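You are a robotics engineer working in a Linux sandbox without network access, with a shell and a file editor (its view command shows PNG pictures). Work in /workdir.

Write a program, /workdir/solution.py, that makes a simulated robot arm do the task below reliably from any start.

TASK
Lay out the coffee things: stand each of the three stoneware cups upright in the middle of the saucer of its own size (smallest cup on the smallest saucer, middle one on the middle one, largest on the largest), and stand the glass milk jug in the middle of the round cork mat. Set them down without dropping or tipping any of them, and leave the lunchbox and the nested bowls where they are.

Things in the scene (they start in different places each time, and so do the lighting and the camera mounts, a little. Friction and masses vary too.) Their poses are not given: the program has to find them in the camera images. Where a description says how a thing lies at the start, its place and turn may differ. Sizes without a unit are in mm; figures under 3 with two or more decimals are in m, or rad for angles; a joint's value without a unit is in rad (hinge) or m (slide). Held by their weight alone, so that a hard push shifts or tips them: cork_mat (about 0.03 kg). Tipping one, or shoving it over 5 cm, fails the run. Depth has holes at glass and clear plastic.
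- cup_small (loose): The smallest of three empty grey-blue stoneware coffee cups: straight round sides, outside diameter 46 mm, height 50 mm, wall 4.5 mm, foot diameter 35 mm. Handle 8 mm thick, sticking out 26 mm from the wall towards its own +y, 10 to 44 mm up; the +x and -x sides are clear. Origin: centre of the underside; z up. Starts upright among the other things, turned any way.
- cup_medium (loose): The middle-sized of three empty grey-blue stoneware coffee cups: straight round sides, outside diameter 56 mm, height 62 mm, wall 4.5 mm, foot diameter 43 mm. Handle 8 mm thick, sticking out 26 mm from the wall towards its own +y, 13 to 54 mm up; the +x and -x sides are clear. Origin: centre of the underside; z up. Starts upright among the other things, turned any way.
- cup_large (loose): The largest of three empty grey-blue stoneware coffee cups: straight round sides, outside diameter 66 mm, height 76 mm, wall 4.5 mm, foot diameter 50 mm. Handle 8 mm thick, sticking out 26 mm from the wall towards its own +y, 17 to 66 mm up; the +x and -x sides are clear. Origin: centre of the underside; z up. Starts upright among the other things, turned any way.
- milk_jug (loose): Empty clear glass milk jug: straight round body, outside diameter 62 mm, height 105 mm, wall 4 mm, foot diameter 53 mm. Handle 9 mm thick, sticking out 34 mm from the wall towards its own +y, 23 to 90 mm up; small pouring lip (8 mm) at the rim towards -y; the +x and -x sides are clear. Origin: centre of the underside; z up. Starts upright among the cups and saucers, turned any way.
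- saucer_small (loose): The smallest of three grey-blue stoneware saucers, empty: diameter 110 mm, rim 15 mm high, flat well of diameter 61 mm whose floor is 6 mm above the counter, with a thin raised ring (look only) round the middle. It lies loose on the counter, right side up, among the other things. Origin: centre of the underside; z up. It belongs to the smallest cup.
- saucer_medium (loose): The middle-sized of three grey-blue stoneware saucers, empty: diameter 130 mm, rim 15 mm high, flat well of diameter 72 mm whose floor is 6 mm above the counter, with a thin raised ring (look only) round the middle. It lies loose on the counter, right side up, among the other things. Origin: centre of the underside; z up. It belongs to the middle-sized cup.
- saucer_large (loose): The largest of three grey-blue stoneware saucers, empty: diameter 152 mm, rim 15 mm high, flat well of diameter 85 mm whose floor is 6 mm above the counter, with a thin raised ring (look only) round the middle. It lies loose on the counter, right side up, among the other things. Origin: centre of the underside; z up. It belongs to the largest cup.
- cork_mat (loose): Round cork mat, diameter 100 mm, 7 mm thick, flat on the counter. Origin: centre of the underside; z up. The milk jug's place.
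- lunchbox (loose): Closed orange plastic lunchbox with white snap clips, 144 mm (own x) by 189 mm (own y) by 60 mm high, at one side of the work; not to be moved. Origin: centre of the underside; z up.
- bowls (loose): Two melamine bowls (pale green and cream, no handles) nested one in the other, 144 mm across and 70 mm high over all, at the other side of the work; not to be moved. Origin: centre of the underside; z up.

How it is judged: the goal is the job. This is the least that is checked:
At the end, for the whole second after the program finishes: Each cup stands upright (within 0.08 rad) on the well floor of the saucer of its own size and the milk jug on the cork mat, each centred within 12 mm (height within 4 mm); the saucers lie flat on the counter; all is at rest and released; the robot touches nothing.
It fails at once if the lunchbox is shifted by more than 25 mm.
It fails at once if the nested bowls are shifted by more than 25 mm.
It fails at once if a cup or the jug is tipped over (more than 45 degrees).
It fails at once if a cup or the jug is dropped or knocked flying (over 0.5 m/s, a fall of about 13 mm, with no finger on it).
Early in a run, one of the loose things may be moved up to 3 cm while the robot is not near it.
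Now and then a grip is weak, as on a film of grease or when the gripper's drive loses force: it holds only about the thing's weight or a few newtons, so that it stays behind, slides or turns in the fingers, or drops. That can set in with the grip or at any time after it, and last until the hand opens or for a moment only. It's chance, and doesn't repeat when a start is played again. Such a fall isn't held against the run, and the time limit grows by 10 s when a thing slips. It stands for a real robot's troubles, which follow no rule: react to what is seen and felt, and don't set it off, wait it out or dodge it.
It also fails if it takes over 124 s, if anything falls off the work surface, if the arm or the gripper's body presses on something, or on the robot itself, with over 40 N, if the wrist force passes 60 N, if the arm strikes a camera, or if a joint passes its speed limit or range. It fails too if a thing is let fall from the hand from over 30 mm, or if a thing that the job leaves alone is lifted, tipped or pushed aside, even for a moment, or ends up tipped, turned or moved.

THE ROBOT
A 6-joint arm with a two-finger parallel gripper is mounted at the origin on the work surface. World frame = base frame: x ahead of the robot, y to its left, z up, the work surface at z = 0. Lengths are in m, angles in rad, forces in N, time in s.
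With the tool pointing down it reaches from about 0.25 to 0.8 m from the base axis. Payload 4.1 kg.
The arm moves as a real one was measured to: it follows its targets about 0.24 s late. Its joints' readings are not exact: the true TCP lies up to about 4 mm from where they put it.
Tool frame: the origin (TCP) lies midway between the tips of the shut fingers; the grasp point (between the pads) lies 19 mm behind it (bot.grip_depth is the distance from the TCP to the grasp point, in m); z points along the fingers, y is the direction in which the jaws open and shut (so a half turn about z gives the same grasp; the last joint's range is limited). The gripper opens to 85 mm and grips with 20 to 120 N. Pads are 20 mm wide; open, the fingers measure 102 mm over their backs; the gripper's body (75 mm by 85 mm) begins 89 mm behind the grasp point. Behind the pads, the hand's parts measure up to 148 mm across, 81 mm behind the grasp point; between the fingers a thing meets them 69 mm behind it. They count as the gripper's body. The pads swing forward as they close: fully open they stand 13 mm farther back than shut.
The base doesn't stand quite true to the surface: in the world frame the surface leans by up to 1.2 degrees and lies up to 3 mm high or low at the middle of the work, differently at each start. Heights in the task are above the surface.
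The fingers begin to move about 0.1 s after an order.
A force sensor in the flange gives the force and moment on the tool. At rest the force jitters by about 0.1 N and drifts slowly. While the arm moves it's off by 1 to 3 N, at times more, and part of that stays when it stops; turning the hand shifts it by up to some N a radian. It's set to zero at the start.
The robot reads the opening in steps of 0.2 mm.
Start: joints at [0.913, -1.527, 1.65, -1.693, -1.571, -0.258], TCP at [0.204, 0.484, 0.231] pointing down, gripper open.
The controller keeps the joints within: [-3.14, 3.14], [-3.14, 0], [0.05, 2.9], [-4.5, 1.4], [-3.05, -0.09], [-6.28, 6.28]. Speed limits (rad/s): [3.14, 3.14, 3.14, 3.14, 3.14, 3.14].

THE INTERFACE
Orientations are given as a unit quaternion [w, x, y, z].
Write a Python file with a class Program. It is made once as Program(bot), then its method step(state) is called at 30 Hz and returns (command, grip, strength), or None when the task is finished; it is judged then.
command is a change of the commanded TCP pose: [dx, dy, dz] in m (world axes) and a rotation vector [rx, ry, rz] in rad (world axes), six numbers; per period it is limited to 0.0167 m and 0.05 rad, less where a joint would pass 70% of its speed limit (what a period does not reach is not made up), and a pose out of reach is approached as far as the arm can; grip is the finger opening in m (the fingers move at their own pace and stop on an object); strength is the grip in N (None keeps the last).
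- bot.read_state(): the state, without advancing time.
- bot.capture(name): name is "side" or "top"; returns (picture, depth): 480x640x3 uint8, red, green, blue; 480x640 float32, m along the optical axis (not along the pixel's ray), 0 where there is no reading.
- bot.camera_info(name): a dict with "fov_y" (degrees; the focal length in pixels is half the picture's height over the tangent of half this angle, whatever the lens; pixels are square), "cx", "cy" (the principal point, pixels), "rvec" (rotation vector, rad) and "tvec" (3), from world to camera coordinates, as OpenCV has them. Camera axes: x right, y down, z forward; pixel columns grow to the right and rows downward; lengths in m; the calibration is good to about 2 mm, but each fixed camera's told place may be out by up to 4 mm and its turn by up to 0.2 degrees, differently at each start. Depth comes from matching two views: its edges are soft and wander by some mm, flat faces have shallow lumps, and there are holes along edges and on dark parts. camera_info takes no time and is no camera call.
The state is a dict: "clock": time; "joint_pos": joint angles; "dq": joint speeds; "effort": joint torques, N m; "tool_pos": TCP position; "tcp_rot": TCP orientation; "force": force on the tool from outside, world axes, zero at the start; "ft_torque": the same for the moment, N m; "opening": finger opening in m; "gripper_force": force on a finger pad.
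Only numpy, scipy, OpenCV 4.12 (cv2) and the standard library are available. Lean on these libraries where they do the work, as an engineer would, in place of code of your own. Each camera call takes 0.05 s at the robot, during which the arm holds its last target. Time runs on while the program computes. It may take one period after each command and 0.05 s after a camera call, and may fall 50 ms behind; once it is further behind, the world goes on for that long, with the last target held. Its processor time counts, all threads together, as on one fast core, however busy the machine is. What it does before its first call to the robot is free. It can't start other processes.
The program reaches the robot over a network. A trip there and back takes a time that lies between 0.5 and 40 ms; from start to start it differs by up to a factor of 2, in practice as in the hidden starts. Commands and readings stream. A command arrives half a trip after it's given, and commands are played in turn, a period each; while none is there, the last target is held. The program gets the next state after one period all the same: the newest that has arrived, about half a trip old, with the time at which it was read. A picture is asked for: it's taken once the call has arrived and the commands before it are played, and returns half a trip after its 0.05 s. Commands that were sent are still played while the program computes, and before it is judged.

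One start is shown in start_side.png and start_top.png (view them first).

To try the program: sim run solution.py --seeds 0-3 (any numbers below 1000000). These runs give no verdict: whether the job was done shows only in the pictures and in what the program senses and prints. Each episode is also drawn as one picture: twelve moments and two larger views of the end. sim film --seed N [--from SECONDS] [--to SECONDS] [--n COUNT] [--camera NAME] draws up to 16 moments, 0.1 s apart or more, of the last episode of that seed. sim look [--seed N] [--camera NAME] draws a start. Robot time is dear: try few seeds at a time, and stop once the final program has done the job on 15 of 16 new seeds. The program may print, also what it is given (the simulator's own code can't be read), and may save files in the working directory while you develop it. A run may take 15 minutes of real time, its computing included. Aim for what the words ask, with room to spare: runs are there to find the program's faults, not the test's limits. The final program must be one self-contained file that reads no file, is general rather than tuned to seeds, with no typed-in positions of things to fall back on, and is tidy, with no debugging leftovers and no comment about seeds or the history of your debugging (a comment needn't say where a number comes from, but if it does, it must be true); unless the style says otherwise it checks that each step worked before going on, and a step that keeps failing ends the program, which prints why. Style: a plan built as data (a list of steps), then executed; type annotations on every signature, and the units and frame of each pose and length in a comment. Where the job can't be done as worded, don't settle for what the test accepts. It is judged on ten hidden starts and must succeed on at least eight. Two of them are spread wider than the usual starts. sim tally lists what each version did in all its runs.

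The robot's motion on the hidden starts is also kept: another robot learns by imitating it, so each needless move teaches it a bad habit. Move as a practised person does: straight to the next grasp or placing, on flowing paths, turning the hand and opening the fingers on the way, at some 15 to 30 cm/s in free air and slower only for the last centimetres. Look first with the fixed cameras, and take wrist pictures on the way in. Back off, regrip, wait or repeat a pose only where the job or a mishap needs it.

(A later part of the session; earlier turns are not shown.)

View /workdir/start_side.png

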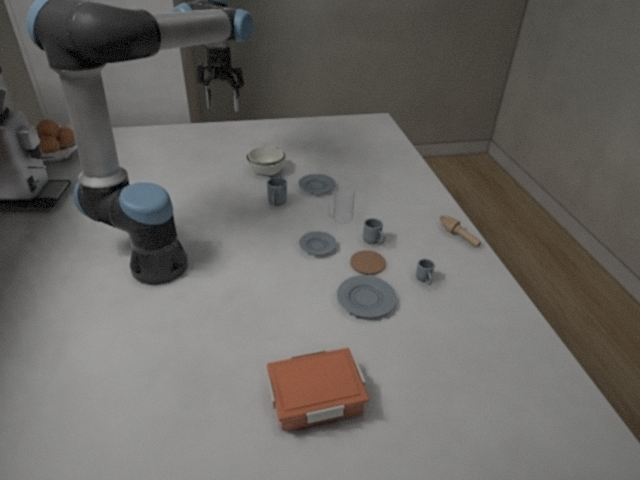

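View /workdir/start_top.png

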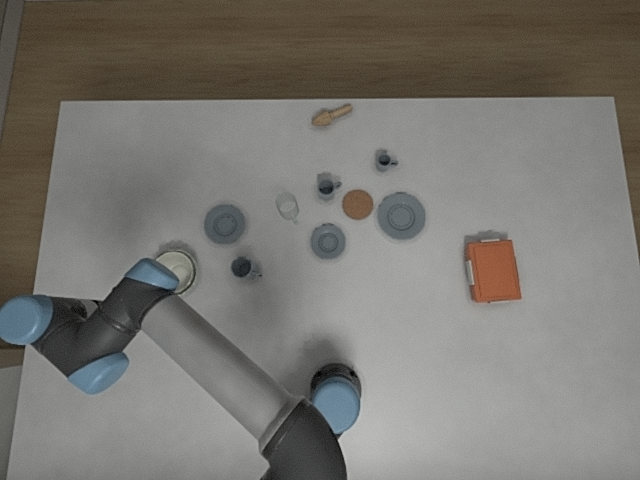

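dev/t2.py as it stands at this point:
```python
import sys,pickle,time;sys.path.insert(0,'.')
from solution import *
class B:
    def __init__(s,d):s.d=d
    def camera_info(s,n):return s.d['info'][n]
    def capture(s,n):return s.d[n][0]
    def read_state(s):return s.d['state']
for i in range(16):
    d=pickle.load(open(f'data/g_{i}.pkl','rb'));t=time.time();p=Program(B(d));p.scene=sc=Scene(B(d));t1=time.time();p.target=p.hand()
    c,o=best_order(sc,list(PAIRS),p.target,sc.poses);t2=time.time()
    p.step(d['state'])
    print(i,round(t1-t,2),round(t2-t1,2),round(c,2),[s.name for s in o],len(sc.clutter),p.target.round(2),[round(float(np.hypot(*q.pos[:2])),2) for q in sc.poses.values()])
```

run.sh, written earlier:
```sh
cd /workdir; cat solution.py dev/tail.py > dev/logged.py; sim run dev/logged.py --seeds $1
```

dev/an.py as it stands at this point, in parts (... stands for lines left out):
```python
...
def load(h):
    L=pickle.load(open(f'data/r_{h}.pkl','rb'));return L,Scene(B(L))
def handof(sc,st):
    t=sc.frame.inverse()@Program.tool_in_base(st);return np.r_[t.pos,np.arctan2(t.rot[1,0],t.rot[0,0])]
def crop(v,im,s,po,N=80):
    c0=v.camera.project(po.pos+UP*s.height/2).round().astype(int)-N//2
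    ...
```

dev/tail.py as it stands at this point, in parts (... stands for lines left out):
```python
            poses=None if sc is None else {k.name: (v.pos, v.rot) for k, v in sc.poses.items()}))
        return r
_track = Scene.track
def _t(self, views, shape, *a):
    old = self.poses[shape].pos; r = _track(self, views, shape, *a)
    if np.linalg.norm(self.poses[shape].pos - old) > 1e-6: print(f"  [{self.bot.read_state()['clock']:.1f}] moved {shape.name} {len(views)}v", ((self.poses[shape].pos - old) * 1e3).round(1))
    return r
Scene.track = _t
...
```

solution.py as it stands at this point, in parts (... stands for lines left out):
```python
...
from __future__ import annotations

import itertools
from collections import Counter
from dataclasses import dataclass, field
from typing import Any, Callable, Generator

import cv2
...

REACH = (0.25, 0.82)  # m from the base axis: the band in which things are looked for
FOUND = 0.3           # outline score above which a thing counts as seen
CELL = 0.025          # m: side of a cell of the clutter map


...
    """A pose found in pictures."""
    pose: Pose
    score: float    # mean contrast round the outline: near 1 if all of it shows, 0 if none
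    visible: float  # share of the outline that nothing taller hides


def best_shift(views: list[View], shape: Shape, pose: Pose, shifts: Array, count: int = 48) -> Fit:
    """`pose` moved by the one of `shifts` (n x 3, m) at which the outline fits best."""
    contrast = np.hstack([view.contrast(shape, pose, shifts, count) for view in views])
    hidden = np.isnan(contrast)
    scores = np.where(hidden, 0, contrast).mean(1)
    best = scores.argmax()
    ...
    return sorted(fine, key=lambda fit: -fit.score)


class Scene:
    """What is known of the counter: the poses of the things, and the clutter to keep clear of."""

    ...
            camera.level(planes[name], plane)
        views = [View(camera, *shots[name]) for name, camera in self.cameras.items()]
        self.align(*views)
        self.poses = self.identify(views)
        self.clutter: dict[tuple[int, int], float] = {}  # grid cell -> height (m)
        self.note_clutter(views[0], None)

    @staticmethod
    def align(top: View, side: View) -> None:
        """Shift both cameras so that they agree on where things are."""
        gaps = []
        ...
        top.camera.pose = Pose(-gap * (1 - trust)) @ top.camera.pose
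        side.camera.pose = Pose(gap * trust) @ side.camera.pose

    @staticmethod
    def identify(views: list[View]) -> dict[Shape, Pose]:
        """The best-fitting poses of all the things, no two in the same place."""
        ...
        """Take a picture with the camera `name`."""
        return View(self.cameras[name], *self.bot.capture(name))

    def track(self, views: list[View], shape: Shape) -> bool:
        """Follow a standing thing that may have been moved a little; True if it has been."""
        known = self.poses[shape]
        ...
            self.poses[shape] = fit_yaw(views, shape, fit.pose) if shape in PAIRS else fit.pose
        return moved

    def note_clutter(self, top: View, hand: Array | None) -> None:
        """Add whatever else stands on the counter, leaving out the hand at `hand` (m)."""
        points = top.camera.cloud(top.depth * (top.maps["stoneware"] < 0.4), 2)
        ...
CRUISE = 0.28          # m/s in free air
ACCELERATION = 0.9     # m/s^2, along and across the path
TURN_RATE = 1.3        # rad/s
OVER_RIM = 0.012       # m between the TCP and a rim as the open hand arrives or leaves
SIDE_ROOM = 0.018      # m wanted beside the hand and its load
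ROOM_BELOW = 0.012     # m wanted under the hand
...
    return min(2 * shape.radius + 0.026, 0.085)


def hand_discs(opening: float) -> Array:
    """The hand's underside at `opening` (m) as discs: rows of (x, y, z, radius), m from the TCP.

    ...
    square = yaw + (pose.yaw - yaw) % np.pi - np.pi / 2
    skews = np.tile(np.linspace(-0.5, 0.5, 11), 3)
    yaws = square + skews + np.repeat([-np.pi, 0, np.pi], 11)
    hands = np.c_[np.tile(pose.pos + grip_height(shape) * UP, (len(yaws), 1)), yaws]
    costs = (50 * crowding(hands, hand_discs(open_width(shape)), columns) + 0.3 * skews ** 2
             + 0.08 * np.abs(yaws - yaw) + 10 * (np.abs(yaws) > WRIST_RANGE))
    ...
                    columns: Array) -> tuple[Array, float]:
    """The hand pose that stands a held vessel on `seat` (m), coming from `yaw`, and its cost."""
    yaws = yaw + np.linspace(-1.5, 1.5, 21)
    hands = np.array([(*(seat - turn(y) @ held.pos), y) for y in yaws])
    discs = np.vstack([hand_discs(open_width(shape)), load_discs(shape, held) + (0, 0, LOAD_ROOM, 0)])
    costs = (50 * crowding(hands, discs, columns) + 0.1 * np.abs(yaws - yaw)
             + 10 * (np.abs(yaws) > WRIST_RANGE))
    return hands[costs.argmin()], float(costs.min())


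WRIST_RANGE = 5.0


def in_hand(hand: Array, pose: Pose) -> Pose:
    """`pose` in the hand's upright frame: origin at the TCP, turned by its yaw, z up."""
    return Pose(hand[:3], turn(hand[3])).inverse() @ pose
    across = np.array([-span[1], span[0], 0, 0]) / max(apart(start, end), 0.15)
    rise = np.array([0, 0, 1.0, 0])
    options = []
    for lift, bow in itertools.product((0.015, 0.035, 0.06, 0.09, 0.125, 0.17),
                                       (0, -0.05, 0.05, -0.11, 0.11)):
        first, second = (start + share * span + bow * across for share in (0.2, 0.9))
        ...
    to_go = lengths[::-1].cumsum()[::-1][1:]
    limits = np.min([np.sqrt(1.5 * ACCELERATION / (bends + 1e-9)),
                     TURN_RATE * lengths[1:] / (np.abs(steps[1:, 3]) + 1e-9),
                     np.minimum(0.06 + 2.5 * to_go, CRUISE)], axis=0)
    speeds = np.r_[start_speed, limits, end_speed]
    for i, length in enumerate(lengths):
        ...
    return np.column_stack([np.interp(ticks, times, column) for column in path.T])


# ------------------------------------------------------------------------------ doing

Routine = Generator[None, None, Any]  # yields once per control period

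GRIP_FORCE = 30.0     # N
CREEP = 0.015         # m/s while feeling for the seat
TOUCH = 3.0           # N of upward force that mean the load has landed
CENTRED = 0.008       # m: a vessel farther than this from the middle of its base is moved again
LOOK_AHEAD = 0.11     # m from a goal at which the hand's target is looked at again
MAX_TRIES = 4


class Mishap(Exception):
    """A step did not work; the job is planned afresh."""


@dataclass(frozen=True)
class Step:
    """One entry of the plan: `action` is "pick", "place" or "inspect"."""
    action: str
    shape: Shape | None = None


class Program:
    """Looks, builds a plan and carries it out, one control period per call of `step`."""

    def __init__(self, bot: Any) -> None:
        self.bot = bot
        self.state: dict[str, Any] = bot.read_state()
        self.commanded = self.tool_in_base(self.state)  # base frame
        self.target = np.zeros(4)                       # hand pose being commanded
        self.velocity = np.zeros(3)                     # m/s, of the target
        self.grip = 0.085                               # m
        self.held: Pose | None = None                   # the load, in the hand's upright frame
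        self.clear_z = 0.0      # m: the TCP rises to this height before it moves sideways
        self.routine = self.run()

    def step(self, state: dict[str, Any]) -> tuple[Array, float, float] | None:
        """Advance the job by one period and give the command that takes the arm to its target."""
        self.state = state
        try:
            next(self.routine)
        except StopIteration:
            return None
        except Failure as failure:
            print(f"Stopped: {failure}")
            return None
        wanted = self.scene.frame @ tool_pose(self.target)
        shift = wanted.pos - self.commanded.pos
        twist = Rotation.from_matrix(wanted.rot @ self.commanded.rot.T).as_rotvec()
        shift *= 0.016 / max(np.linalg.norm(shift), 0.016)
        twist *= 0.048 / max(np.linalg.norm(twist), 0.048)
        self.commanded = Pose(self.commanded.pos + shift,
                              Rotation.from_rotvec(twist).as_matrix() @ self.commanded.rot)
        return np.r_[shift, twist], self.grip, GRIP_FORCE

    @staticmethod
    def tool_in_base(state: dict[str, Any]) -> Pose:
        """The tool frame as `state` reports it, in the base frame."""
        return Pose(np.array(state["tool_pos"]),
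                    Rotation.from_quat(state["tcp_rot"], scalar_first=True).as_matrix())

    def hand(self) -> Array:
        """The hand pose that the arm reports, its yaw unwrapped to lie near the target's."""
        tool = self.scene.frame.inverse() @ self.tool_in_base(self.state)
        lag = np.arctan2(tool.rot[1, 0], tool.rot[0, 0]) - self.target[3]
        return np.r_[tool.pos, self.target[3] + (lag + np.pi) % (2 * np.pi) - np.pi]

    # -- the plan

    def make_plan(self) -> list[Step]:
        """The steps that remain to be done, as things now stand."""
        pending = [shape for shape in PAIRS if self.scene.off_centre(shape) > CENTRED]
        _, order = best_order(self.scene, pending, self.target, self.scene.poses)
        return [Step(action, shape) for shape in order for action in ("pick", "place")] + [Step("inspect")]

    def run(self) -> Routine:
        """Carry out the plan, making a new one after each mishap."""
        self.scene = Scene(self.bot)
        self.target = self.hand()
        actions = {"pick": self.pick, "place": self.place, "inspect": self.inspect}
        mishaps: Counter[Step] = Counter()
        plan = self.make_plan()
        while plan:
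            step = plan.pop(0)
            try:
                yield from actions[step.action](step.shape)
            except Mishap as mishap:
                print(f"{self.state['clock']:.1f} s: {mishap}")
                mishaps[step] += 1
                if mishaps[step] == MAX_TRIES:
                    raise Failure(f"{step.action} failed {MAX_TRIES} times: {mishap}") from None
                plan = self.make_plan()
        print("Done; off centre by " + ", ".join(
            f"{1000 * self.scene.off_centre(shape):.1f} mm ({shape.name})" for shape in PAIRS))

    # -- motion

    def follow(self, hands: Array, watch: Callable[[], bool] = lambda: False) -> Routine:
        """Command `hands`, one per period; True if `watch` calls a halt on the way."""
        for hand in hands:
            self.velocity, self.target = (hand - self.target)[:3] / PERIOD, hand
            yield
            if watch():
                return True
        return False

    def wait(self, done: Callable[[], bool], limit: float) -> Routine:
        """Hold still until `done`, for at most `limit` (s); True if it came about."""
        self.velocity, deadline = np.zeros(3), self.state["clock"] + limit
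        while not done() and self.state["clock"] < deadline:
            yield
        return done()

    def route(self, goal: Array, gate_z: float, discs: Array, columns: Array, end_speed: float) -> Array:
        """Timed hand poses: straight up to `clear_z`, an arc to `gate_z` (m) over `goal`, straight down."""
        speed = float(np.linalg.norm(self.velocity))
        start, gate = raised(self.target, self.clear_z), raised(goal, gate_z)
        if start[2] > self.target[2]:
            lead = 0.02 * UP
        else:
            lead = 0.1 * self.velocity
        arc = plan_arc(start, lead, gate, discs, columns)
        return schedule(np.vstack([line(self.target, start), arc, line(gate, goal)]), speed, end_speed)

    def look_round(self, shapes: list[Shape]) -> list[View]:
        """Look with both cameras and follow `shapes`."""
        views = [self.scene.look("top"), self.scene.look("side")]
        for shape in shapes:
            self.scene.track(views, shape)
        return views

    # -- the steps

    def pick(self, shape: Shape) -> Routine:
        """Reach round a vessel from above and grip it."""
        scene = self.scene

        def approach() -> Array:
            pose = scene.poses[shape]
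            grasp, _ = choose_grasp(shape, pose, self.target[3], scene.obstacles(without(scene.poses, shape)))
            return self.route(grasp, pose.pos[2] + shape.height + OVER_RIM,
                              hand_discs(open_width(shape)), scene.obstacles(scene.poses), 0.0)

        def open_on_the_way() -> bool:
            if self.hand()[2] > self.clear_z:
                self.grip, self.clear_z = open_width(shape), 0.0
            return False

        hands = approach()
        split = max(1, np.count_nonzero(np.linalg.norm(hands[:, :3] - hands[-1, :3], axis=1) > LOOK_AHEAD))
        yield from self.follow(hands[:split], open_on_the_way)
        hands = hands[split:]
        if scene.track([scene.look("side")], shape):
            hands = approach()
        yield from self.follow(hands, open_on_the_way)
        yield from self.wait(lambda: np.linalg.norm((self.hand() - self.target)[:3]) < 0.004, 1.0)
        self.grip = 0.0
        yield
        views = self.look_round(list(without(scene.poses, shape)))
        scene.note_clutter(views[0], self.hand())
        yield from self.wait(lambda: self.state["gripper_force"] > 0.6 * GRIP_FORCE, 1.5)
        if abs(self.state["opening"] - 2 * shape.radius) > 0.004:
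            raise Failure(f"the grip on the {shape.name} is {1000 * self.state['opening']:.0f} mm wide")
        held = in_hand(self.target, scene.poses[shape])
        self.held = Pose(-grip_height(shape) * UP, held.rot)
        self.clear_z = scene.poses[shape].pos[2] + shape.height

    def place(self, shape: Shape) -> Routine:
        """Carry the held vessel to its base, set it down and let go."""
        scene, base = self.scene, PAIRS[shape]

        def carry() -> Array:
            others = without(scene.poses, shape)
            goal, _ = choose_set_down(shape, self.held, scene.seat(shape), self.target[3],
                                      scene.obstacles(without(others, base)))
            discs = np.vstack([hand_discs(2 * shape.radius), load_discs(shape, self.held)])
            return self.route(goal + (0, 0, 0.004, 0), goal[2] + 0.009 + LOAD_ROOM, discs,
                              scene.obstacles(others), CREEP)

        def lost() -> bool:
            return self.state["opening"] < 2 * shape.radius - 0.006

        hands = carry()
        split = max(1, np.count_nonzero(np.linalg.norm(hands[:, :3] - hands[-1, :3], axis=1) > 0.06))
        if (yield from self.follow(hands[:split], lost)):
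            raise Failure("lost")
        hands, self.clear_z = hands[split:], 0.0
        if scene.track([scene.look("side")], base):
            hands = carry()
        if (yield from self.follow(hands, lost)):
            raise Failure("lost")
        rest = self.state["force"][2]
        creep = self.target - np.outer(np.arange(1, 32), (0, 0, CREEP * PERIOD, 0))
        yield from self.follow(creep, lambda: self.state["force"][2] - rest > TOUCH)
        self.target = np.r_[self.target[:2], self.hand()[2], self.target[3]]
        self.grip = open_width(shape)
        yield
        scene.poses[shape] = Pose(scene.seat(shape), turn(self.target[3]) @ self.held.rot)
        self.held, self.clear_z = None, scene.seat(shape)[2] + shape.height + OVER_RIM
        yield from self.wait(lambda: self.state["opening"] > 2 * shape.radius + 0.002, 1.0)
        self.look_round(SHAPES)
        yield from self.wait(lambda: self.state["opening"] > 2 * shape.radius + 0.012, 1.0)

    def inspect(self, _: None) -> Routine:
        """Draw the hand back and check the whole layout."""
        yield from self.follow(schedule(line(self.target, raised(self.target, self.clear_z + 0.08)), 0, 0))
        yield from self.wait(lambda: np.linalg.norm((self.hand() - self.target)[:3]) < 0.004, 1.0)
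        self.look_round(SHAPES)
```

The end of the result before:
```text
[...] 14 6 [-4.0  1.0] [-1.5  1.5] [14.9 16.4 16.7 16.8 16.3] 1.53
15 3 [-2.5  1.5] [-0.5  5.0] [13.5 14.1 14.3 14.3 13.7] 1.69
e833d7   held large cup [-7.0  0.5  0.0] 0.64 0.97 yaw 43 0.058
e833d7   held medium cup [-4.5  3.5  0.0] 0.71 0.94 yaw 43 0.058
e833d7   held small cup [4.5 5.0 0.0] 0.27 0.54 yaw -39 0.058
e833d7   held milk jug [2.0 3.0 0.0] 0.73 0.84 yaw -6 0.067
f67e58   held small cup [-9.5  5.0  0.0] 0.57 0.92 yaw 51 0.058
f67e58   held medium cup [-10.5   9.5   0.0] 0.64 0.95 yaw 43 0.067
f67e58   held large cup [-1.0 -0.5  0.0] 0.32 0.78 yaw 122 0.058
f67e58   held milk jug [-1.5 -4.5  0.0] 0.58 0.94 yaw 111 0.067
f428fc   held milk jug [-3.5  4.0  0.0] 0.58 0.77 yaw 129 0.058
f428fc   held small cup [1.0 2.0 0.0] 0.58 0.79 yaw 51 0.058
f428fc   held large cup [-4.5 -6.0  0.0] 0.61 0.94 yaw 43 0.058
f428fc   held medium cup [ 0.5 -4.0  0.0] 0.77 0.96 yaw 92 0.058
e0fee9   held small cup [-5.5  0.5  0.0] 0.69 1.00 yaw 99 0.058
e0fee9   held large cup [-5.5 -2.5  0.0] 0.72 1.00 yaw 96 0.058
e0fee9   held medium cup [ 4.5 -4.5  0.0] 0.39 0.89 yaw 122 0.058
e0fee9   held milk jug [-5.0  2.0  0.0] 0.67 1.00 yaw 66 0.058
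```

```bash
cd /workdir; python3 - <<'E'
s=open('solution.py').read()
def rep(a,b,n=1):
    global s
    assert s.count(a)>=1,a
    s=s.replace(a,b)
def between(a,b,new):
    global s
    i=s.index(a);j=s.index(b,i) if b else len(s);s=s[:i]+new+s[j:]
rep('''    visible: float  # share of the outline that nothing taller hides
''','''    visible: float  # share of the outline that nothing taller hides

    @property
    def quality(self) -> float:
        """The score of the part that is not hidden, marked down if that is a small part."""
        return self.score / max(self.visible, 0.4)
''')
rep("CELL = 0.025 ","BASE_RADIUS = 0.074   # m: the robot's foot, as it measures in the pictures\nCELL = 0.025 ")
rep('''class Scene:''','''def fit_leaning(views: list[View], shape: Shape, pose: Pose) -> Fit:
    """Refine a vessel's position, height and lean; it needs two views."""
    shifts = np.vstack([grid(0.008, 0.002) + z * UP for z in np.arange(-0.006, 0.007, 0.002)])
    rim = pose.pos + shape.height * UP
    leans = [np.zeros(3)] + list(rings((0.15, 0.0), (0.3, 0.0))[::4])  # rotation vectors, rad
    rots = Rotation.from_rotvec(leans).as_matrix()
    fits = [best_shift(views, shape, Pose(rim - rot[:, 2] * shape.height, rot), shifts) for rot in rots]
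    return max(fits, key=lambda fit: fit.score - 0.15 * fit.pose.tilt)


class Scene:''')
rep('''        self.poses = self.identify(views)
''','''        self.poses = self.identify(views)
        self.doubt = np.eye(2) * 0.003 ** 2  # m^2: covariance of the frame's level offset
''')
between('    @staticmethod\n    def align','    @staticmethod\n    def identify','''    def align(self, top: View, side: View) -> None:
        """Shift the top camera so that it sees the robot's foot where that is, then the side one to agree."""
        foot = self.frame.inverse().pos
        foot[2] = max(foot[2], 0.0)
        front = rings((1.0, 0.0))
        front = front[front[:, 0] > 0.05]  # the rest of the foot is hidden by the arm
        shifts = grid(0.01, 0.0005)
        inside, outside = (sample(top.maps["dark"], top.camera.project(foot + shifts[:, None] + front * r))
                           for r in (BASE_RADIUS - 0.003, BASE_RADIUS + 0.003))
        edge = np.nan_to_num(np.clip(inside - outside, -2, 2)).mean(1)
        if edge.max() > 0.6:
            top.camera.pose = Pose(-shifts[edge.argmax()]) @ top.camera.pose
        gaps = []
        for shape in SHAPES:
            above = search([top], shape)[0]
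            gaps.append(above.pose.pos - fit_position([side], shape, above.pose, 0.021).pose.pos)
        side.camera.pose = Pose(np.median(gaps, axis=0)) @ side.camera.pose

    def trim(self, direction: Array, error: float) -> Array:
        """Learn that a thing lay `error` (m) farther along `direction` than the cameras put it.

        A Kalman update of the counter frame's level position; returns its shift (m).
        """
        along = direction[:2]
        gain = self.doubt @ along / (along @ self.doubt @ along + 0.0012 ** 2)
        self.doubt += np.eye(2) * 0.0015 ** 2 - np.outer(gain, along @ self.doubt)
        shift = np.r_[gain * error, 0.0]
        self.frame = self.frame @ Pose(shift)
        return shift

''')
between('    def track(','    def note_clutter','''    def track(self, views: list[View], shape: Shape, margin: float = 0.06) -> Fit:
        """Follow a standing thing a short way, if it fits better there by `margin` of score."""
        known = self.poses[shape]
        fit = fit_position(views, shape, known, 0.036)
        unmoved = best_shift(views, shape, known, grid(0.001, 0.001), 96)
        if fit.quality < FOUND or fit.score < unmoved.score + margin:
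            return unmoved
        far = shape in PAIRS and apart(fit.pose.pos, known.pos) > 0.005
        self.poses[shape] = fit_yaw(views, shape, fit.pose) if far else fit.pose
        return fit

    def support(self, points: Array) -> Array:
        """Roughly how high (m) a vessel would stand at each of `points` (n x 3, m)."""
        return np.max([np.interp(apart(points, self.poses[base].pos) - base.radius,
                                 (-0.04, -0.015, 0.015, 0.025), (base.seat, base.height, base.seat, 0))
                       for base in PAIRS.values()], axis=0)

    def relocate(self, views: list[View], shape: Shape) -> bool:
        """Find a vessel that has got away, near its last known place; True if it stands there."""
        places = self.poses[shape].pos + grid(0.12, 0.003)
        for other in PAIRS.keys() - {shape}:
            places = places[apart(places, self.poses[other].pos) > other.radius + shape.radius - 0.01]
        places[:, 2] = self.support(places)
        middle = places.mean(0)
        fit = best_shift(views, shape, Pose(middle), places - middle)
        if fit.pose.pos[2] < 0.001:
            fit, needed = fit_position(views, shape, Pose(fit.pose.pos * (1, 1, 0)), 0.006), 0.5
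        else:
            fit = fit_leaning(views, shape, fit.pose)
            in_both = all(best_shift([view], shape, fit.pose, np.zeros((1, 3))).visible > 0.6 for view in views)
            needed = FOUND if in_both else np.inf
        if fit.quality > needed:
            self.poses[shape] = fit_yaw(views, shape, fit.pose)
        return fit.quality > needed

''')
# planning
rep('''def hand_discs(''','''def grip_point(shape: Shape, pose: Pose) -> Array:
    """Where (m) the TCP goes to grip a vessel at `pose`: under the middle of the pads' contact."""
    return pose.place((grip_height(shape) + 0.018) * UP) - 0.018 * UP


def hand_discs(''')
rep("np.tile(pose.pos + grip_height(shape) * UP, (len(yaws), 1))","np.tile(grip_point(shape, pose), (len(yaws), 1))")
rep('''    hands = np.array([(*(seat - turn(y) @ held.pos), y) for y in yaws])
''','''    lowest = np.r_[held.pos[:2], held.place(shape.hull)[:, 2].min()]
    hands = np.array([(*(seat - turn(y) @ lowest), y) for y in yaws])
''')
rep("WRIST_RANGE = 5.0\n\n\n","")
rep("OVER_RIM = 0.012 ","WRIST_RANGE = 4.2      # rad: the yaw is kept within this, well inside the last joint's range\nOVER_RIM = 0.012 ")
rep("(0.015, 0.035, 0.06, 0.09, 0.125, 0.17)","(0.025, 0.045, 0.07, 0.1, 0.135, 0.18)")
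rep("np.minimum(0.06 + 2.5 * to_go, CRUISE)","np.minimum(0.03 + 2.8 * to_go, CRUISE)")
between('# ------------------------------------------------------------------------------ doing',None,'''# ------------------------------------------------------------------------------ doing

Routine = Generator[None, None, Any]  # yields once per control period
Watch = Callable[[], bool]            # asked once per period whether to halt

GRIP_FORCE = 20.0     # N
CLOSING = 0.075       # m/s: the fingers close slowly enough to feel which pad touches first
FIRST_TOUCH = 0.05    # N m on the wrist that mean a pad is pushing the vessel
TOUCH = 3.5           # N of upward force that mean the load has landed
BUMP = 10.0           # N of upward force that mean a finger has hit something
CENTRED = 0.008       # m: a vessel farther than this from the middle of its base is moved again
LOOK_AHEAD = 0.05     # m before the final descent at which the goal is looked at again
SHUTTER = 0.05        # s: age of a picture when the camera call returns
MAX_TRIES = 4         # for each step


class Mishap(Exception):
    """A step did not work; the job is planned afresh."""


@dataclass(frozen=True)
class Step:
    """One entry of the plan: `action` is "pick", "place" or "inspect"."""
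    action: str
    shape: Shape | None = None


def tool_in_base(state: dict[str, Any]) -> Pose:
    """The tool frame as `state` reports it, in the base frame."""
    return Pose(np.array(state["tool_pos"]),
                Rotation.from_quat(np.roll(state["tcp_rot"], -1)).as_matrix())


def first_touch(openings: Array, moments: Array, diameter: float) -> float:
    """How far (m) along the jaw axis a vessel stood off the hand's middle as the fingers closed.

    The nearer pad touches at an opening of `diameter` plus twice that offset, and pushing the
    vessel over puts a moment on the wrist. `openings` (m) and `moments` (N m, about the tool's
    x axis) have one entry per period.
    """
    moments = moments - moments[:3].mean()
    pushing = np.flatnonzero((np.abs(moments) > FIRST_TOUCH) & (openings > diameter + 0.001))
    pushing = [i for i in pushing if i > 2 and moments[i + 1] * np.sign(moments[i]) > FIRST_TOUCH / 2]
    if not pushing:
        return 0.0
    i = pushing[0]
    return float(np.sign(moments[i]) * (openings[i - 1:i + 1].mean() - diameter) / 2)


class Program:
    """Looks, builds a plan and carries it out, one control period per call of `step`."""

    def __init__(self, bot: Any) -> None:
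        self.bot = bot
        self.state: dict[str, Any] = bot.read_state()
        self.commanded = tool_in_base(self.state)  # base frame
        self.target = np.zeros(4)                  # hand pose being commanded
        self.velocity = np.zeros(3)                # m/s, of the target
        self.grip = 0.085                          # m: finger opening being commanded
        self.held: Pose | None = None              # the load, in the hand's upright frame
        self.recent_force: deque[float] = deque(maxlen=15)  # N, upward, on the tool
        self.routine = self.run()

    def step(self, state: dict[str, Any]) -> tuple[Array, float, float] | None:
        """Advance the job by one period and give the command that takes the arm to its target."""
        self.state = state
        self.recent_force.append(state["force"][2])
        try:
            next(self.routine)
        except StopIteration:
            return None
        except Failure as failure:
            print(f"Stopped: {failure}")
            return None
        wanted = self.scene.frame @ tool_pose(self.target)
        shift = wanted.pos - self.commanded.pos
        twist = Rotation.from_matrix(wanted.rot @ self.commanded.rot.T).as_rotvec()
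        shift *= 0.016 / max(np.linalg.norm(shift), 0.016)  # m per period at most
        twist *= 0.048 / max(np.linalg.norm(twist), 0.048)  # rad per period at most
        self.commanded = Pose(self.commanded.pos + shift,
                              Rotation.from_rotvec(twist).as_matrix() @ self.commanded.rot)
        return np.r_[shift, twist], self.grip, GRIP_FORCE

    # -- the plan

    def make_plan(self) -> list[Step]:
        """The steps that remain to be done, as things now stand."""
        pending = [shape for shape in PAIRS if self.scene.off_centre(shape) > CENTRED]
        _, order = best_order(self.scene, pending, self.target, self.scene.poses)
        return [Step(action, shape) for shape in order for action in ("pick", "place")] + [Step("inspect")]

    def run(self) -> Routine:
        """Carry out the plan, making a new one after each mishap."""
        self.scene = Scene(self.bot)
        self.target = self.hand()
        actions = {"pick": self.pick, "place": self.place, "inspect": self.inspect}
        mishaps: Counter[Step] = Counter()
        plan = self.make_plan()
        while plan:
            step = plan.pop(0)
            try:
                yield from actions[step.action](step.shape)
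            except Mishap as mishap:
                print(f"{self.state['clock']:.1f} s: {mishap}")
                mishaps[step] += 1
                if mishaps[step] == MAX_TRIES:
                    raise Failure(f"{step.action} failed {MAX_TRIES} times: {mishap}") from None
                plan = self.make_plan()
        print("Done; off centre by " + ", ".join(
            f"{1000 * self.scene.off_centre(shape):.1f} mm ({shape.name})" for shape in PAIRS))

    # -- sensing

    def hand(self, state: dict[str, Any] | None = None) -> Array:
        """The hand pose that the arm reports, its yaw unwrapped to lie near the target's."""
        tool = self.scene.frame.inverse() @ tool_in_base(state or self.state)
        lag = np.arctan2(tool.rot[1, 0], tool.rot[0, 0]) - self.target[3]
        return np.r_[tool.pos, self.target[3] + (lag + np.pi) % (2 * np.pi) - np.pi]

    def arrived(self) -> bool:
        """Whether the arm has caught up with its target."""
        return bool(np.linalg.norm((self.hand() - self.target)[:3]) < 0.003)

    def pushed_up(self, force: float) -> bool:
        """Whether the upward force on the tool has just risen by `force` (N)."""
        return self.recent_force[-1] - np.median(self.recent_force) > force

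    def look_round(self, shapes: Iterable[Shape]) -> list[View]:
        """Look with both cameras, follow `shapes` and note the clutter."""
        views = [self.scene.look("top"), self.scene.look("side")]
        for shape in shapes:
            self.scene.track(views, shape)
        self.scene.note_clutter(views[0], self.hand())
        return views

    def has_moved(self, shape: Shape, side: View) -> bool:
        """Whether `shape` has been moved; the top camera is asked too if `side` leaves doubt."""
        known = self.scene.poses[shape]
        if self.scene.track([side], shape).quality < FOUND or self.scene.poses[shape] is not known:
            self.scene.poses[shape] = known
            self.scene.track([self.scene.look("top"), side], shape)
        return self.scene.poses[shape] is not known

    def look_at_load(self, shape: Shape) -> tuple[View, bool]:
        """Take a side picture on the move; also say if the load has slid or turned in the fingers."""
        before, side, after = self.bot.read_state(), self.scene.look("side"), self.bot.read_state()
        share = min(SHUTTER / max(after["clock"] - before["clock"], 1e-3), 1.0)
        hand = share * self.hand(before) + (1 - share) * self.hand(after)
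        upright = Pose(hand[:3], turn(hand[3]))
        play = grid(0.002, 0.002)
        firm = best_shift([side], shape, upright @ self.held, play)
        slides = np.arange(0, shape.height - grip_height(shape), 0.002)  # m
        best, best_gain = self.held, 0.1
        for lean in np.linspace(-0.45, 0.45, 7):  # rad about the jaw axis, through the pads
            rot = Rotation.from_rotvec([0.0, lean, 0.0]).as_matrix()
            turned = Pose(0.012 * UP, rot) @ Pose(-0.012 * UP) @ self.held
            fit = best_shift([side], shape, upright @ turned, -np.outer(slides, UP))
            gain = fit.score - firm.score - 0.2 * abs(lean)
            if gain > best_gain and fit.quality > CLEARLY_FOUND:
                best, best_gain = upright.inverse() @ fit.pose, gain
        slipped, self.held = best is not self.held, best
        return side, slipped

    # -- motion

    def follow(self, hands: Array, halt: Watch = lambda: False) -> Routine:
        """Command `hands`, one per period; True if halted on the way."""
        for hand in hands:
            self.velocity, self.target = (hand - self.target)[:3] / PERIOD, hand
            yield
            if halt():
                return True
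        return False

    def wait(self, done: Watch, limit: float) -> Routine:
        """Hold the target until `done`, for at most `limit` (s); True if that came about."""
        self.velocity, deadline = np.zeros(3), self.state["clock"] + limit
        while not done() and self.state["clock"] < deadline:
            yield
        return done()

    def move(self, *hands: Array) -> Routine:
        """Go through `hands` on a rounded path and wait for the arm to arrive."""
        yield from self.follow(schedule(bezier(np.array([self.target, *hands]), 80), 0.0, 0.0))
        yield from self.wait(self.arrived, 1.0)

    def route(self, rise_z: float, gate_z: float, goal: Array, discs: Array,
              columns: Array) -> tuple[Array, Array]:
        """Timed hand poses: straight up to `rise_z`, an arc to `gate_z` over `goal`, straight down.

        The heights are the TCP's (m). The poses come in two legs, with the place for a look between.
        """
        start, gate = raised(self.target, rise_z), raised(goal, gate_z)
        lead = 0.02 * UP if rise_z > self.target[2] else 0.1 * self.velocity
        path = np.vstack([line(self.target, start), plan_arc(start, lead, gate, discs, columns), line(gate, goal)])
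        hands = schedule(path, float(np.linalg.norm(self.velocity)), 0.0)
        near = np.linalg.norm(hands[:, :3] - gate[:3], axis=1) < LOOK_AHEAD
        split = np.argmax(near & np.logical_or.accumulate(hands[:, 2] >= rise_z)) + 1
        return hands[:split], hands[split:]

    def rim_level(self) -> float:
        """The TCP height (m) that clears the vessel under the hand, or 0 if there is none."""
        return max([pose.pos[2] + shape.height + OVER_RIM for shape, pose in self.scene.poses.items()
                    if shape in PAIRS and apart(pose.pos, self.target) < shape.radius], default=0.0)

    def set_down(self, shape: Shape, floor_z: float) -> Routine:
        """Feel the way down until the load lands or the TCP is at `floor_z` (m), then let go."""
        landed = partial(self.pushed_up, TOUCH)
        speed = 0.006  # m/s; it grows slowly while nothing is felt
        while not landed() and self.target[2] > floor_z:
            if self.hand()[2] - self.target[2] < 0.003 + 0.3 * speed:
                self.target, speed = self.target - (0, 0, speed * PERIOD, 0), min(speed + 0.0003, 0.015)
            yield
        if landed():
            self.target = raised(self.target, self.hand()[2] + 0.0005)
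        else:
            yield from self.wait(self.arrived, 0.5)
        stands = Pose(self.target[:3], turn(self.target[3])) @ self.held
        self.scene.poses[shape] = Pose(np.r_[stands.pos[:2], self.scene.support(stands.pos)], turn(stands.yaw))
        yield from self.let_go(shape)

    def let_go(self, shape: Shape) -> Routine:
        """Open the fingers round a vessel."""
        self.held, self.grip = None, open_width(shape)
        if not (yield from self.wait(lambda: self.state["opening"] > 2 * shape.radius + 0.005, 2.0)):
            raise Failure(f"the fingers do not open round the {shape.name}")

    def find_again(self, shape: Shape) -> Routine:
        """Lift the hand and find a vessel that has got away, stepping aside if the arm hides it."""
        self.held = None
        yield from self.move(raised(self.target, shape.height + 0.055))
        self.grip = open_width(shape)
        for swing in (0.0, 0.55 if self.target[1] < 0.15 else -0.55, 0.5):  # rad about the base axis
            if swing:
                above = raised(self.target, 0.19)
                yield from self.move(above, above, np.r_[turn(swing) @ above[:3], above[3]])
            views = [self.scene.look("top"), self.scene.look("side")]
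            if self.scene.relocate(views, shape):
                for other in without(self.scene.poses, shape):
                    self.scene.track(views, other)
                return
        raise Failure(f"the {shape.name} is not to be seen standing anywhere near")

    # -- the steps

    def pick(self, shape: Shape) -> Routine:
        """Reach round a vessel from above and grip it."""
        scene = self.scene

        def approach() -> tuple[Array, Array]:
            pose, rim = scene.poses[shape], scene.poses[shape].pos[2] + shape.height
            grasp, _ = choose_grasp(shape, pose, self.target[3], scene.obstacles(without(scene.poses, shape)))
            if apart(grasp, self.target) < 0.02 and self.target[2] < rim:  # already round it
                return np.empty((0, 4)), schedule(line(self.target, grasp), 0.0, 0.0)
            return self.route(self.rim_level(), rim + OVER_RIM, grasp,
                              hand_discs(open_width(shape)), scene.obstacles(scene.poses))

        def open_and_feel() -> bool:
            if self.hand()[2] > leaving_z - 0.005:
                self.grip = open_width(shape)
            return self.pushed_up(BUMP)

        leaving_z = self.rim_level()
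        first, last = approach()
        bumped = yield from self.follow(first, open_and_feel)
        if len(first) and not bumped and self.has_moved(shape, scene.look("side")):
            last = np.vstack(approach())
        if bumped or (yield from self.follow(last, open_and_feel)):
            self.target = raised(self.target, self.hand()[2] + 0.005)
            yield from self.find_again(shape)
            raise Mishap(f"a finger bumped into something on the way to the {shape.name}")
        self.look_round(without(scene.poses, shape))  # while the arm catches up
        yield
        yield from self.wait(self.arrived, 1.0)
        yield from self.close_on(shape)

    def close_on(self, shape: Shape) -> Routine:
        """Close the fingers, check the grip, and correct the frame by what the pads felt."""
        diameter, axes = 2 * shape.radius, turn(self.target[3])
        openings, moments = [], []
        while len(openings) < 45 and self.state["gripper_force"] < 0.7 * GRIP_FORCE:
            self.grip = self.grip - CLOSING * PERIOD if self.grip > diameter else 0.0
            yield
            openings.append(self.state["opening"])
            moments.append(self.state["ft_torque"] @ axes[:, 0])
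            if openings[-1] < diameter - 0.008 or (self.grip == 0 and np.ptp(openings[-6:]) < 0.0005):
                break
        self.grip, width = 0.0, self.state["opening"]
        if not diameter - 0.006 < width < diameter + 0.004:
            yield from self.let_go(shape)
            yield from self.find_again(shape)
            raise Mishap(f"the fingers closed to {1000 * width:.0f} mm on the {shape.name}")
        pose = self.scene.poses[shape]
        felt = first_touch(np.r_[openings, width], np.r_[moments, moments[-1]], diameter)
        self.target = self.target - np.r_[self.scene.trim(axes[:, 1], felt), 0.0]
        held = in_hand(self.target, pose)
        lean = Rotation.from_rotvec([0.0, np.arcsin(held.rot[0, 2]), 0.0]).as_matrix()
        self.held = Pose(held.pos * (1, 0, 1), lean @ turn(held.yaw))  # the pads have centred it
        if self.state["gripper_force"] < 0.7 * GRIP_FORCE:
            self.scene.poses[shape] = Pose(self.target[:3], axes) @ self.held
            yield from self.let_go(shape)
            yield from self.wait(lambda: self.state["opening"] > self.grip - 0.002, 0.5)
            raise Mishap(f"the grip on the {shape.name} is weak")

    def place(self, shape: Shape) -> Routine:
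        """Carry the held vessel to its base, set it down, let go and check where it stands."""
        scene, base, origin = self.scene, PAIRS[shape], self.target
        rise_z = scene.poses[shape].pos[2] + shape.height  # the fingertips clear it if it stays behind
        depth = -self.held.pos[2]                          # m from the TCP down to its underside

        def carry() -> tuple[Array, Array]:
            others = without(scene.poses, shape)
            goal, _ = choose_set_down(shape, self.held, scene.seat(shape), self.target[3],
                                      scene.obstacles(without(others, base)))
            discs = np.vstack([hand_discs(2 * shape.radius), load_discs(shape, self.held)])
            return self.route(rise_z * (apart(self.target, origin) < 0.002),
                              goal[2] + base.height - base.seat + LOAD_ROOM,
                              goal + (0, 0, 0.002, 0), discs, scene.obstacles(others))

        def lost() -> bool:
            return self.state["opening"] < 2 * shape.radius - 0.007

        def weak_at_lift() -> bool:
            hand = self.hand()
            return (self.state["gripper_force"] < 0.6 * GRIP_FORCE and hand[2] > origin[2] + 0.001
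                    and apart(hand, origin) < 0.01)

        def landed() -> bool:
            return apart(self.hand(), last[-1]) < 0.008 and self.pushed_up(TOUCH)

        first, last = carry()
        halted = yield from self.follow(first, lambda: lost() or weak_at_lift())
        if halted and not lost():
            back = schedule(bezier(np.array([self.target, raised(origin, self.hand()[2] + 0.01),
                                             raised(origin, self.hand()[2] + 0.005)]), 40), CRUISE, 0.0)
            halted = yield from self.follow(back, lost)
        if not halted:
            side, slipped = self.look_at_load(shape)
            if self.has_moved(base, side) or slipped:
                last = np.vstack(carry())
            yield from self.follow(last, lambda: lost() or landed())
        if lost():
            scene.poses[shape] = Pose(self.hand()[:3] * (1, 1, 0))
            yield from self.find_again(shape)
            raise Mishap(f"the {shape.name} slipped out of the fingers")
        yield from self.set_down(shape, base.seat + depth - 0.008)
        views = self.look_round(without(scene.poses, shape))
        scene.track(views, shape)
        if scene.off_centre(shape) > CENTRED:
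            raise Mishap(f"the {shape.name} stands {1000 * scene.off_centre(shape):.0f} mm off centre")

    def inspect(self, _: None) -> Routine:
        """Draw the hand back and check the whole layout."""
        yield from self.move(raised(self.target, self.rim_level() + 0.06))
        views = self.look_round(PAIRS.values())
        for shape in PAIRS:
            fit = self.scene.track(views, shape, margin=0.0)
            if fit.visible > 0.6 and fit.quality < FOUND / 2:
                yield from self.find_again(shape)
            if self.scene.off_centre(shape) > CENTRED:
                raise Mishap(f"the {shape.name} stands {1000 * self.scene.off_centre(shape):.0f} mm off centre")
''')
rep("from collections import Counter\n","from collections import Counter, deque\n")
rep("from typing import Any, Callable, Generator","from functools import partial\nfrom typing import Any, Callable, Generator, Iterable")
rep("BASE_RADIUS = 0.074","CLEARLY_FOUND = 0.45  # the same, where a mistake would be costly\nBASE_RADIUS = 0.074")
open('solution.py','w').write(s)
E
python3 - <<'E'
s=open('/workdir/solution.py').read()
i=s.index('''        first, last = carry()
        halted =''');j=s.index("        yield from self.set_down(shape, base.seat")
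s=s[:i]+'''        first, last = carry()
        halted = yield from self.follow(first, lambda: lost() or weak_at_lift())
        if not halted:
            side, slipped = self.look_at_load(shape)
            if self.has_moved(base, side) or slipped:
                last = np.vstack(carry())
            yield from self.follow(last, lambda: lost() or landed())
        elif not lost():
            over = raised(origin, self.hand()[2])
            yield from self.follow(schedule(line(self.target, over), CRUISE, 0.0), lost)
            yield from self.wait(lambda: lost() or self.arrived(), 1.0)
            if not lost():
                yield from self.set_down(shape, origin[2] - 0.001)
                raise Mishap(f"the grip on the {shape.name} went weak; it was put back")
        if lost():
            scene.poses[shape] = Pose(self.hand()[:3] * (1, 1, 0))
            yield from self.find_again(shape)
            raise Mishap(f"the {shape.name} slipped out of the fingers")
'''+s[j:]
open('/workdir/solution.py','w').write(s)
E
cd /workdir; sed -i 's/Program.tool_in_base/tool_in_base/' dev/an.py; sed -i 's/r = _track(self, views, shape, \*a)/r = _track(self, views, shape, *a, **k)/; s/def _t(self, views, shape, \*a)/def _t(self, views, shape, *a, **k)/; s/if np.linalg.norm(self.poses\[shape\].pos - old) > 1e-6/if not k and np.linalg.norm(self.poses[shape].pos - old) > 1e-6/' dev/tail.py
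cat >> dev/tail.py <<'E'
_ft = first_touch
def first_touch(o, m, d):
    r = _ft(o, m, d); print(f'  felt {r*1e3:.1f}', ' '.join(f'{(a-d)*1e3:.0f}:{b*100:.0f}' for a, b in zip(o, m - m[:3].mean()))); return r
_ll = _P.look_at_load
def _l(s, sh):
    h = s.held; r = _ll(s, sh)
    if r[1]: print('  slid', sh.name, ((s.held.pos - h.pos) * 1e3).round(1), round(s.held.tilt, 2))
    return r
_P.look_at_load = _l
E
OMP_NUM_THREADS=1 python3 dev/t2.py | cut -c1-80 | head -4; bash dev/run.sh 1-2;bash dev/run.sh 4
```

```text
0 0.67 0.04 1.58 ['large cup', 'medium cup', 'small cup', 'milk jug'] 74 [0.2  0
1 0.66 0.04 1.42 ['small cup', 'medium cup', 'large cup', 'milk jug'] 74 [0.2  0
2 0.65 0.04 1.21 ['large cup', 'medium cup', 'small cup', 'milk jug'] 73 [0.21 0
3 0.65 0.04 1.18 ['milk jug', 'small cup', 'large cup', 'medium cup'] 72 [0.21 0
seed 1: ran (29.35 s, 1.33 s of it while the program computed)
  peaks (forces smoothed over 0.04 s; joint_speed as a share of its limit): {'wrist_N': 12.96, 'joint_speed': 0.44}
  printed:
      felt -2.7 26:-1 26:-0 26:1 24:1 22:0 19:0 17:-1 14:-0 12:1 9:-12 7:-0 4:-16 2:-3 -1:66 -1:22 -1:22
      felt 0.0 26:-0 26:-0 26:1 24:-0 22:1 19:0 17:0 14:-0 12:0 9:1 7:0 4:1 2:-43 -1:50 -1:50
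      [15.9] moved medium cup 2v [0. 4. 0.]
      felt 0.0 19:0 19:-0 19:0 17:-1 15:-1 12:-2 10:-1 7:0 5:0 2:-19 -0:18 -0:18
      felt 0.0 23:-0 23:0 23:0 21:-0 19:-1 16:-2 14:1 11:-0 9:-0 6:0 4:0 1:1 -1:10 -2:3 -2:3
    Done; off centre by 3.5 mm (small cup), 4.0 mm (medium cup), 2.1 mm (large cup), 4.3 mm (milk jug)
    log f67e58
seed 2: stopped at 31.42 s: the program stopped with an error, or used up its computing time (31.42 s, 1.28 s of it while the program computed)
  peaks (forces smoothed over 0.04 s; joint_speed as a share of its limit): {'wrist_N': 14.29, 'joint_speed': 0.48}
  printed:
    Traceback (most recent call last):
      File "/workdir/dev/logged.py", line 1038, in step
        pickle.dump(s.log, open(f'/workdir/data/r_{h}.pkl', 'wb')); print('log', h)
        ~~~~~~~~~~~^^^^^^^^^^^^^^^^^^^^^^^^^^^^^^^^^^^^^^^^^^^^^^^
    OSError: [Errno 27] File too large
      [2.4] moved large cup 1v [ 9.5 27.5  0. ]
      [2.4] moved large cup 2v [ 9.5 27.   0. ]
      felt 0.0 19:-1 19:-0 19:1 17:-0 15:0 12:1 10:1 7:1 5:0 2:1 -0:-2 -3:4 -3:4
      [6.9] moved large cup 2v [ 38.  -22.5   0. ]
    6.7 s: the large cup stands 44 mm off centre
      [7.2] moved large cup 1v [18. -4.  0.]
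    13.4 s: the fingers closed to 58 mm on the large cup
      felt 0.0 26:-0 26:-0 26:0 24:-0 22:2 19:0 17:1 14:1 12:0 9:0 7:2 4:17 2:-28 -1:48 -1:48
      felt 0.0 26:0 26:-0 26:-0 24:-1 22:0 19:-0 17:-0 14:1 12:1 9:-0 7:1 4:-6 2:1 -1:6 -2:25 -2:25
      [24.8] moved medium cup 2v [-3.  4.  0.]
      felt 0.0 23:-1 23:0 23:0 21:1 19:2 16:1 14:1 11:-1 9:1 6:-0 4:1 1:1 -1:-42 -1:-0 -1:-0
      [29.9] moved small cup 2v [-3.  4.  0.]
    Done; off centre by 6.0 mm (small cup), 4.3 mm (medium cup), 7.8 mm (large cup), 2.1 mm (milk jug)
seed 1 drawn, picture: /workdir/pics/film_23_1.png
seed 2 drawn, picture: /workdir/pics/film_23_2.png
2 run
seed 4: ran (27.22 s, 1.13 s of it while the program computed)
  peaks (forces smoothed over 0.04 s; joint_speed as a share of its limit): {'wrist_N': 13.7, 'joint_speed': 0.32}
  printed:
      felt 0.0 26:-0 26:1 26:-1 24:-0 22:-0 19:0 17:1 14:-2 12:1 9:-1 7:0 4:-25 2:2 -1:67 -1:10 -1:10
      [4.7] moved small saucer 1v [-9. 14.  0.]
      [4.8] moved small saucer 2v [-9. 14.  0.]
      felt 0.0 19:-0 19:1 19:-0 17:0 15:-1 12:2 10:1 7:0 5:-30 2:-1 -0:1 -1:61 -1:61
      [13.7] moved small cup 2v [-5.5  0.5  0. ]
      [13.7] moved large cup 2v [-6.5 -0.5  0. ]
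      felt 0.0 26:0 26:-1 26:1 24:-1 22:0 19:-0 17:1 14:1 12:-2 9:0 7:-3 4:-24 2:5 -1:63 -1:8 -1:8
      [19.4] moved medium cup 2v [-4. -2.  0.]
      felt -2.5 23:1 23:-0 23:-0 21:-0 19:-0 16:-0 14:0 11:0 9:1 6:-0 4:-53 1:-22 -1:15 -1:15
    Done; off centre by 7.8 mm (small cup), 4.5 mm (medium cup), 6.1 mm (large cup), 2.2 mm (milk jug)
    log e0fee9
seed 4 drawn, picture: /workdir/pics/film_24_4.png
1 run
```

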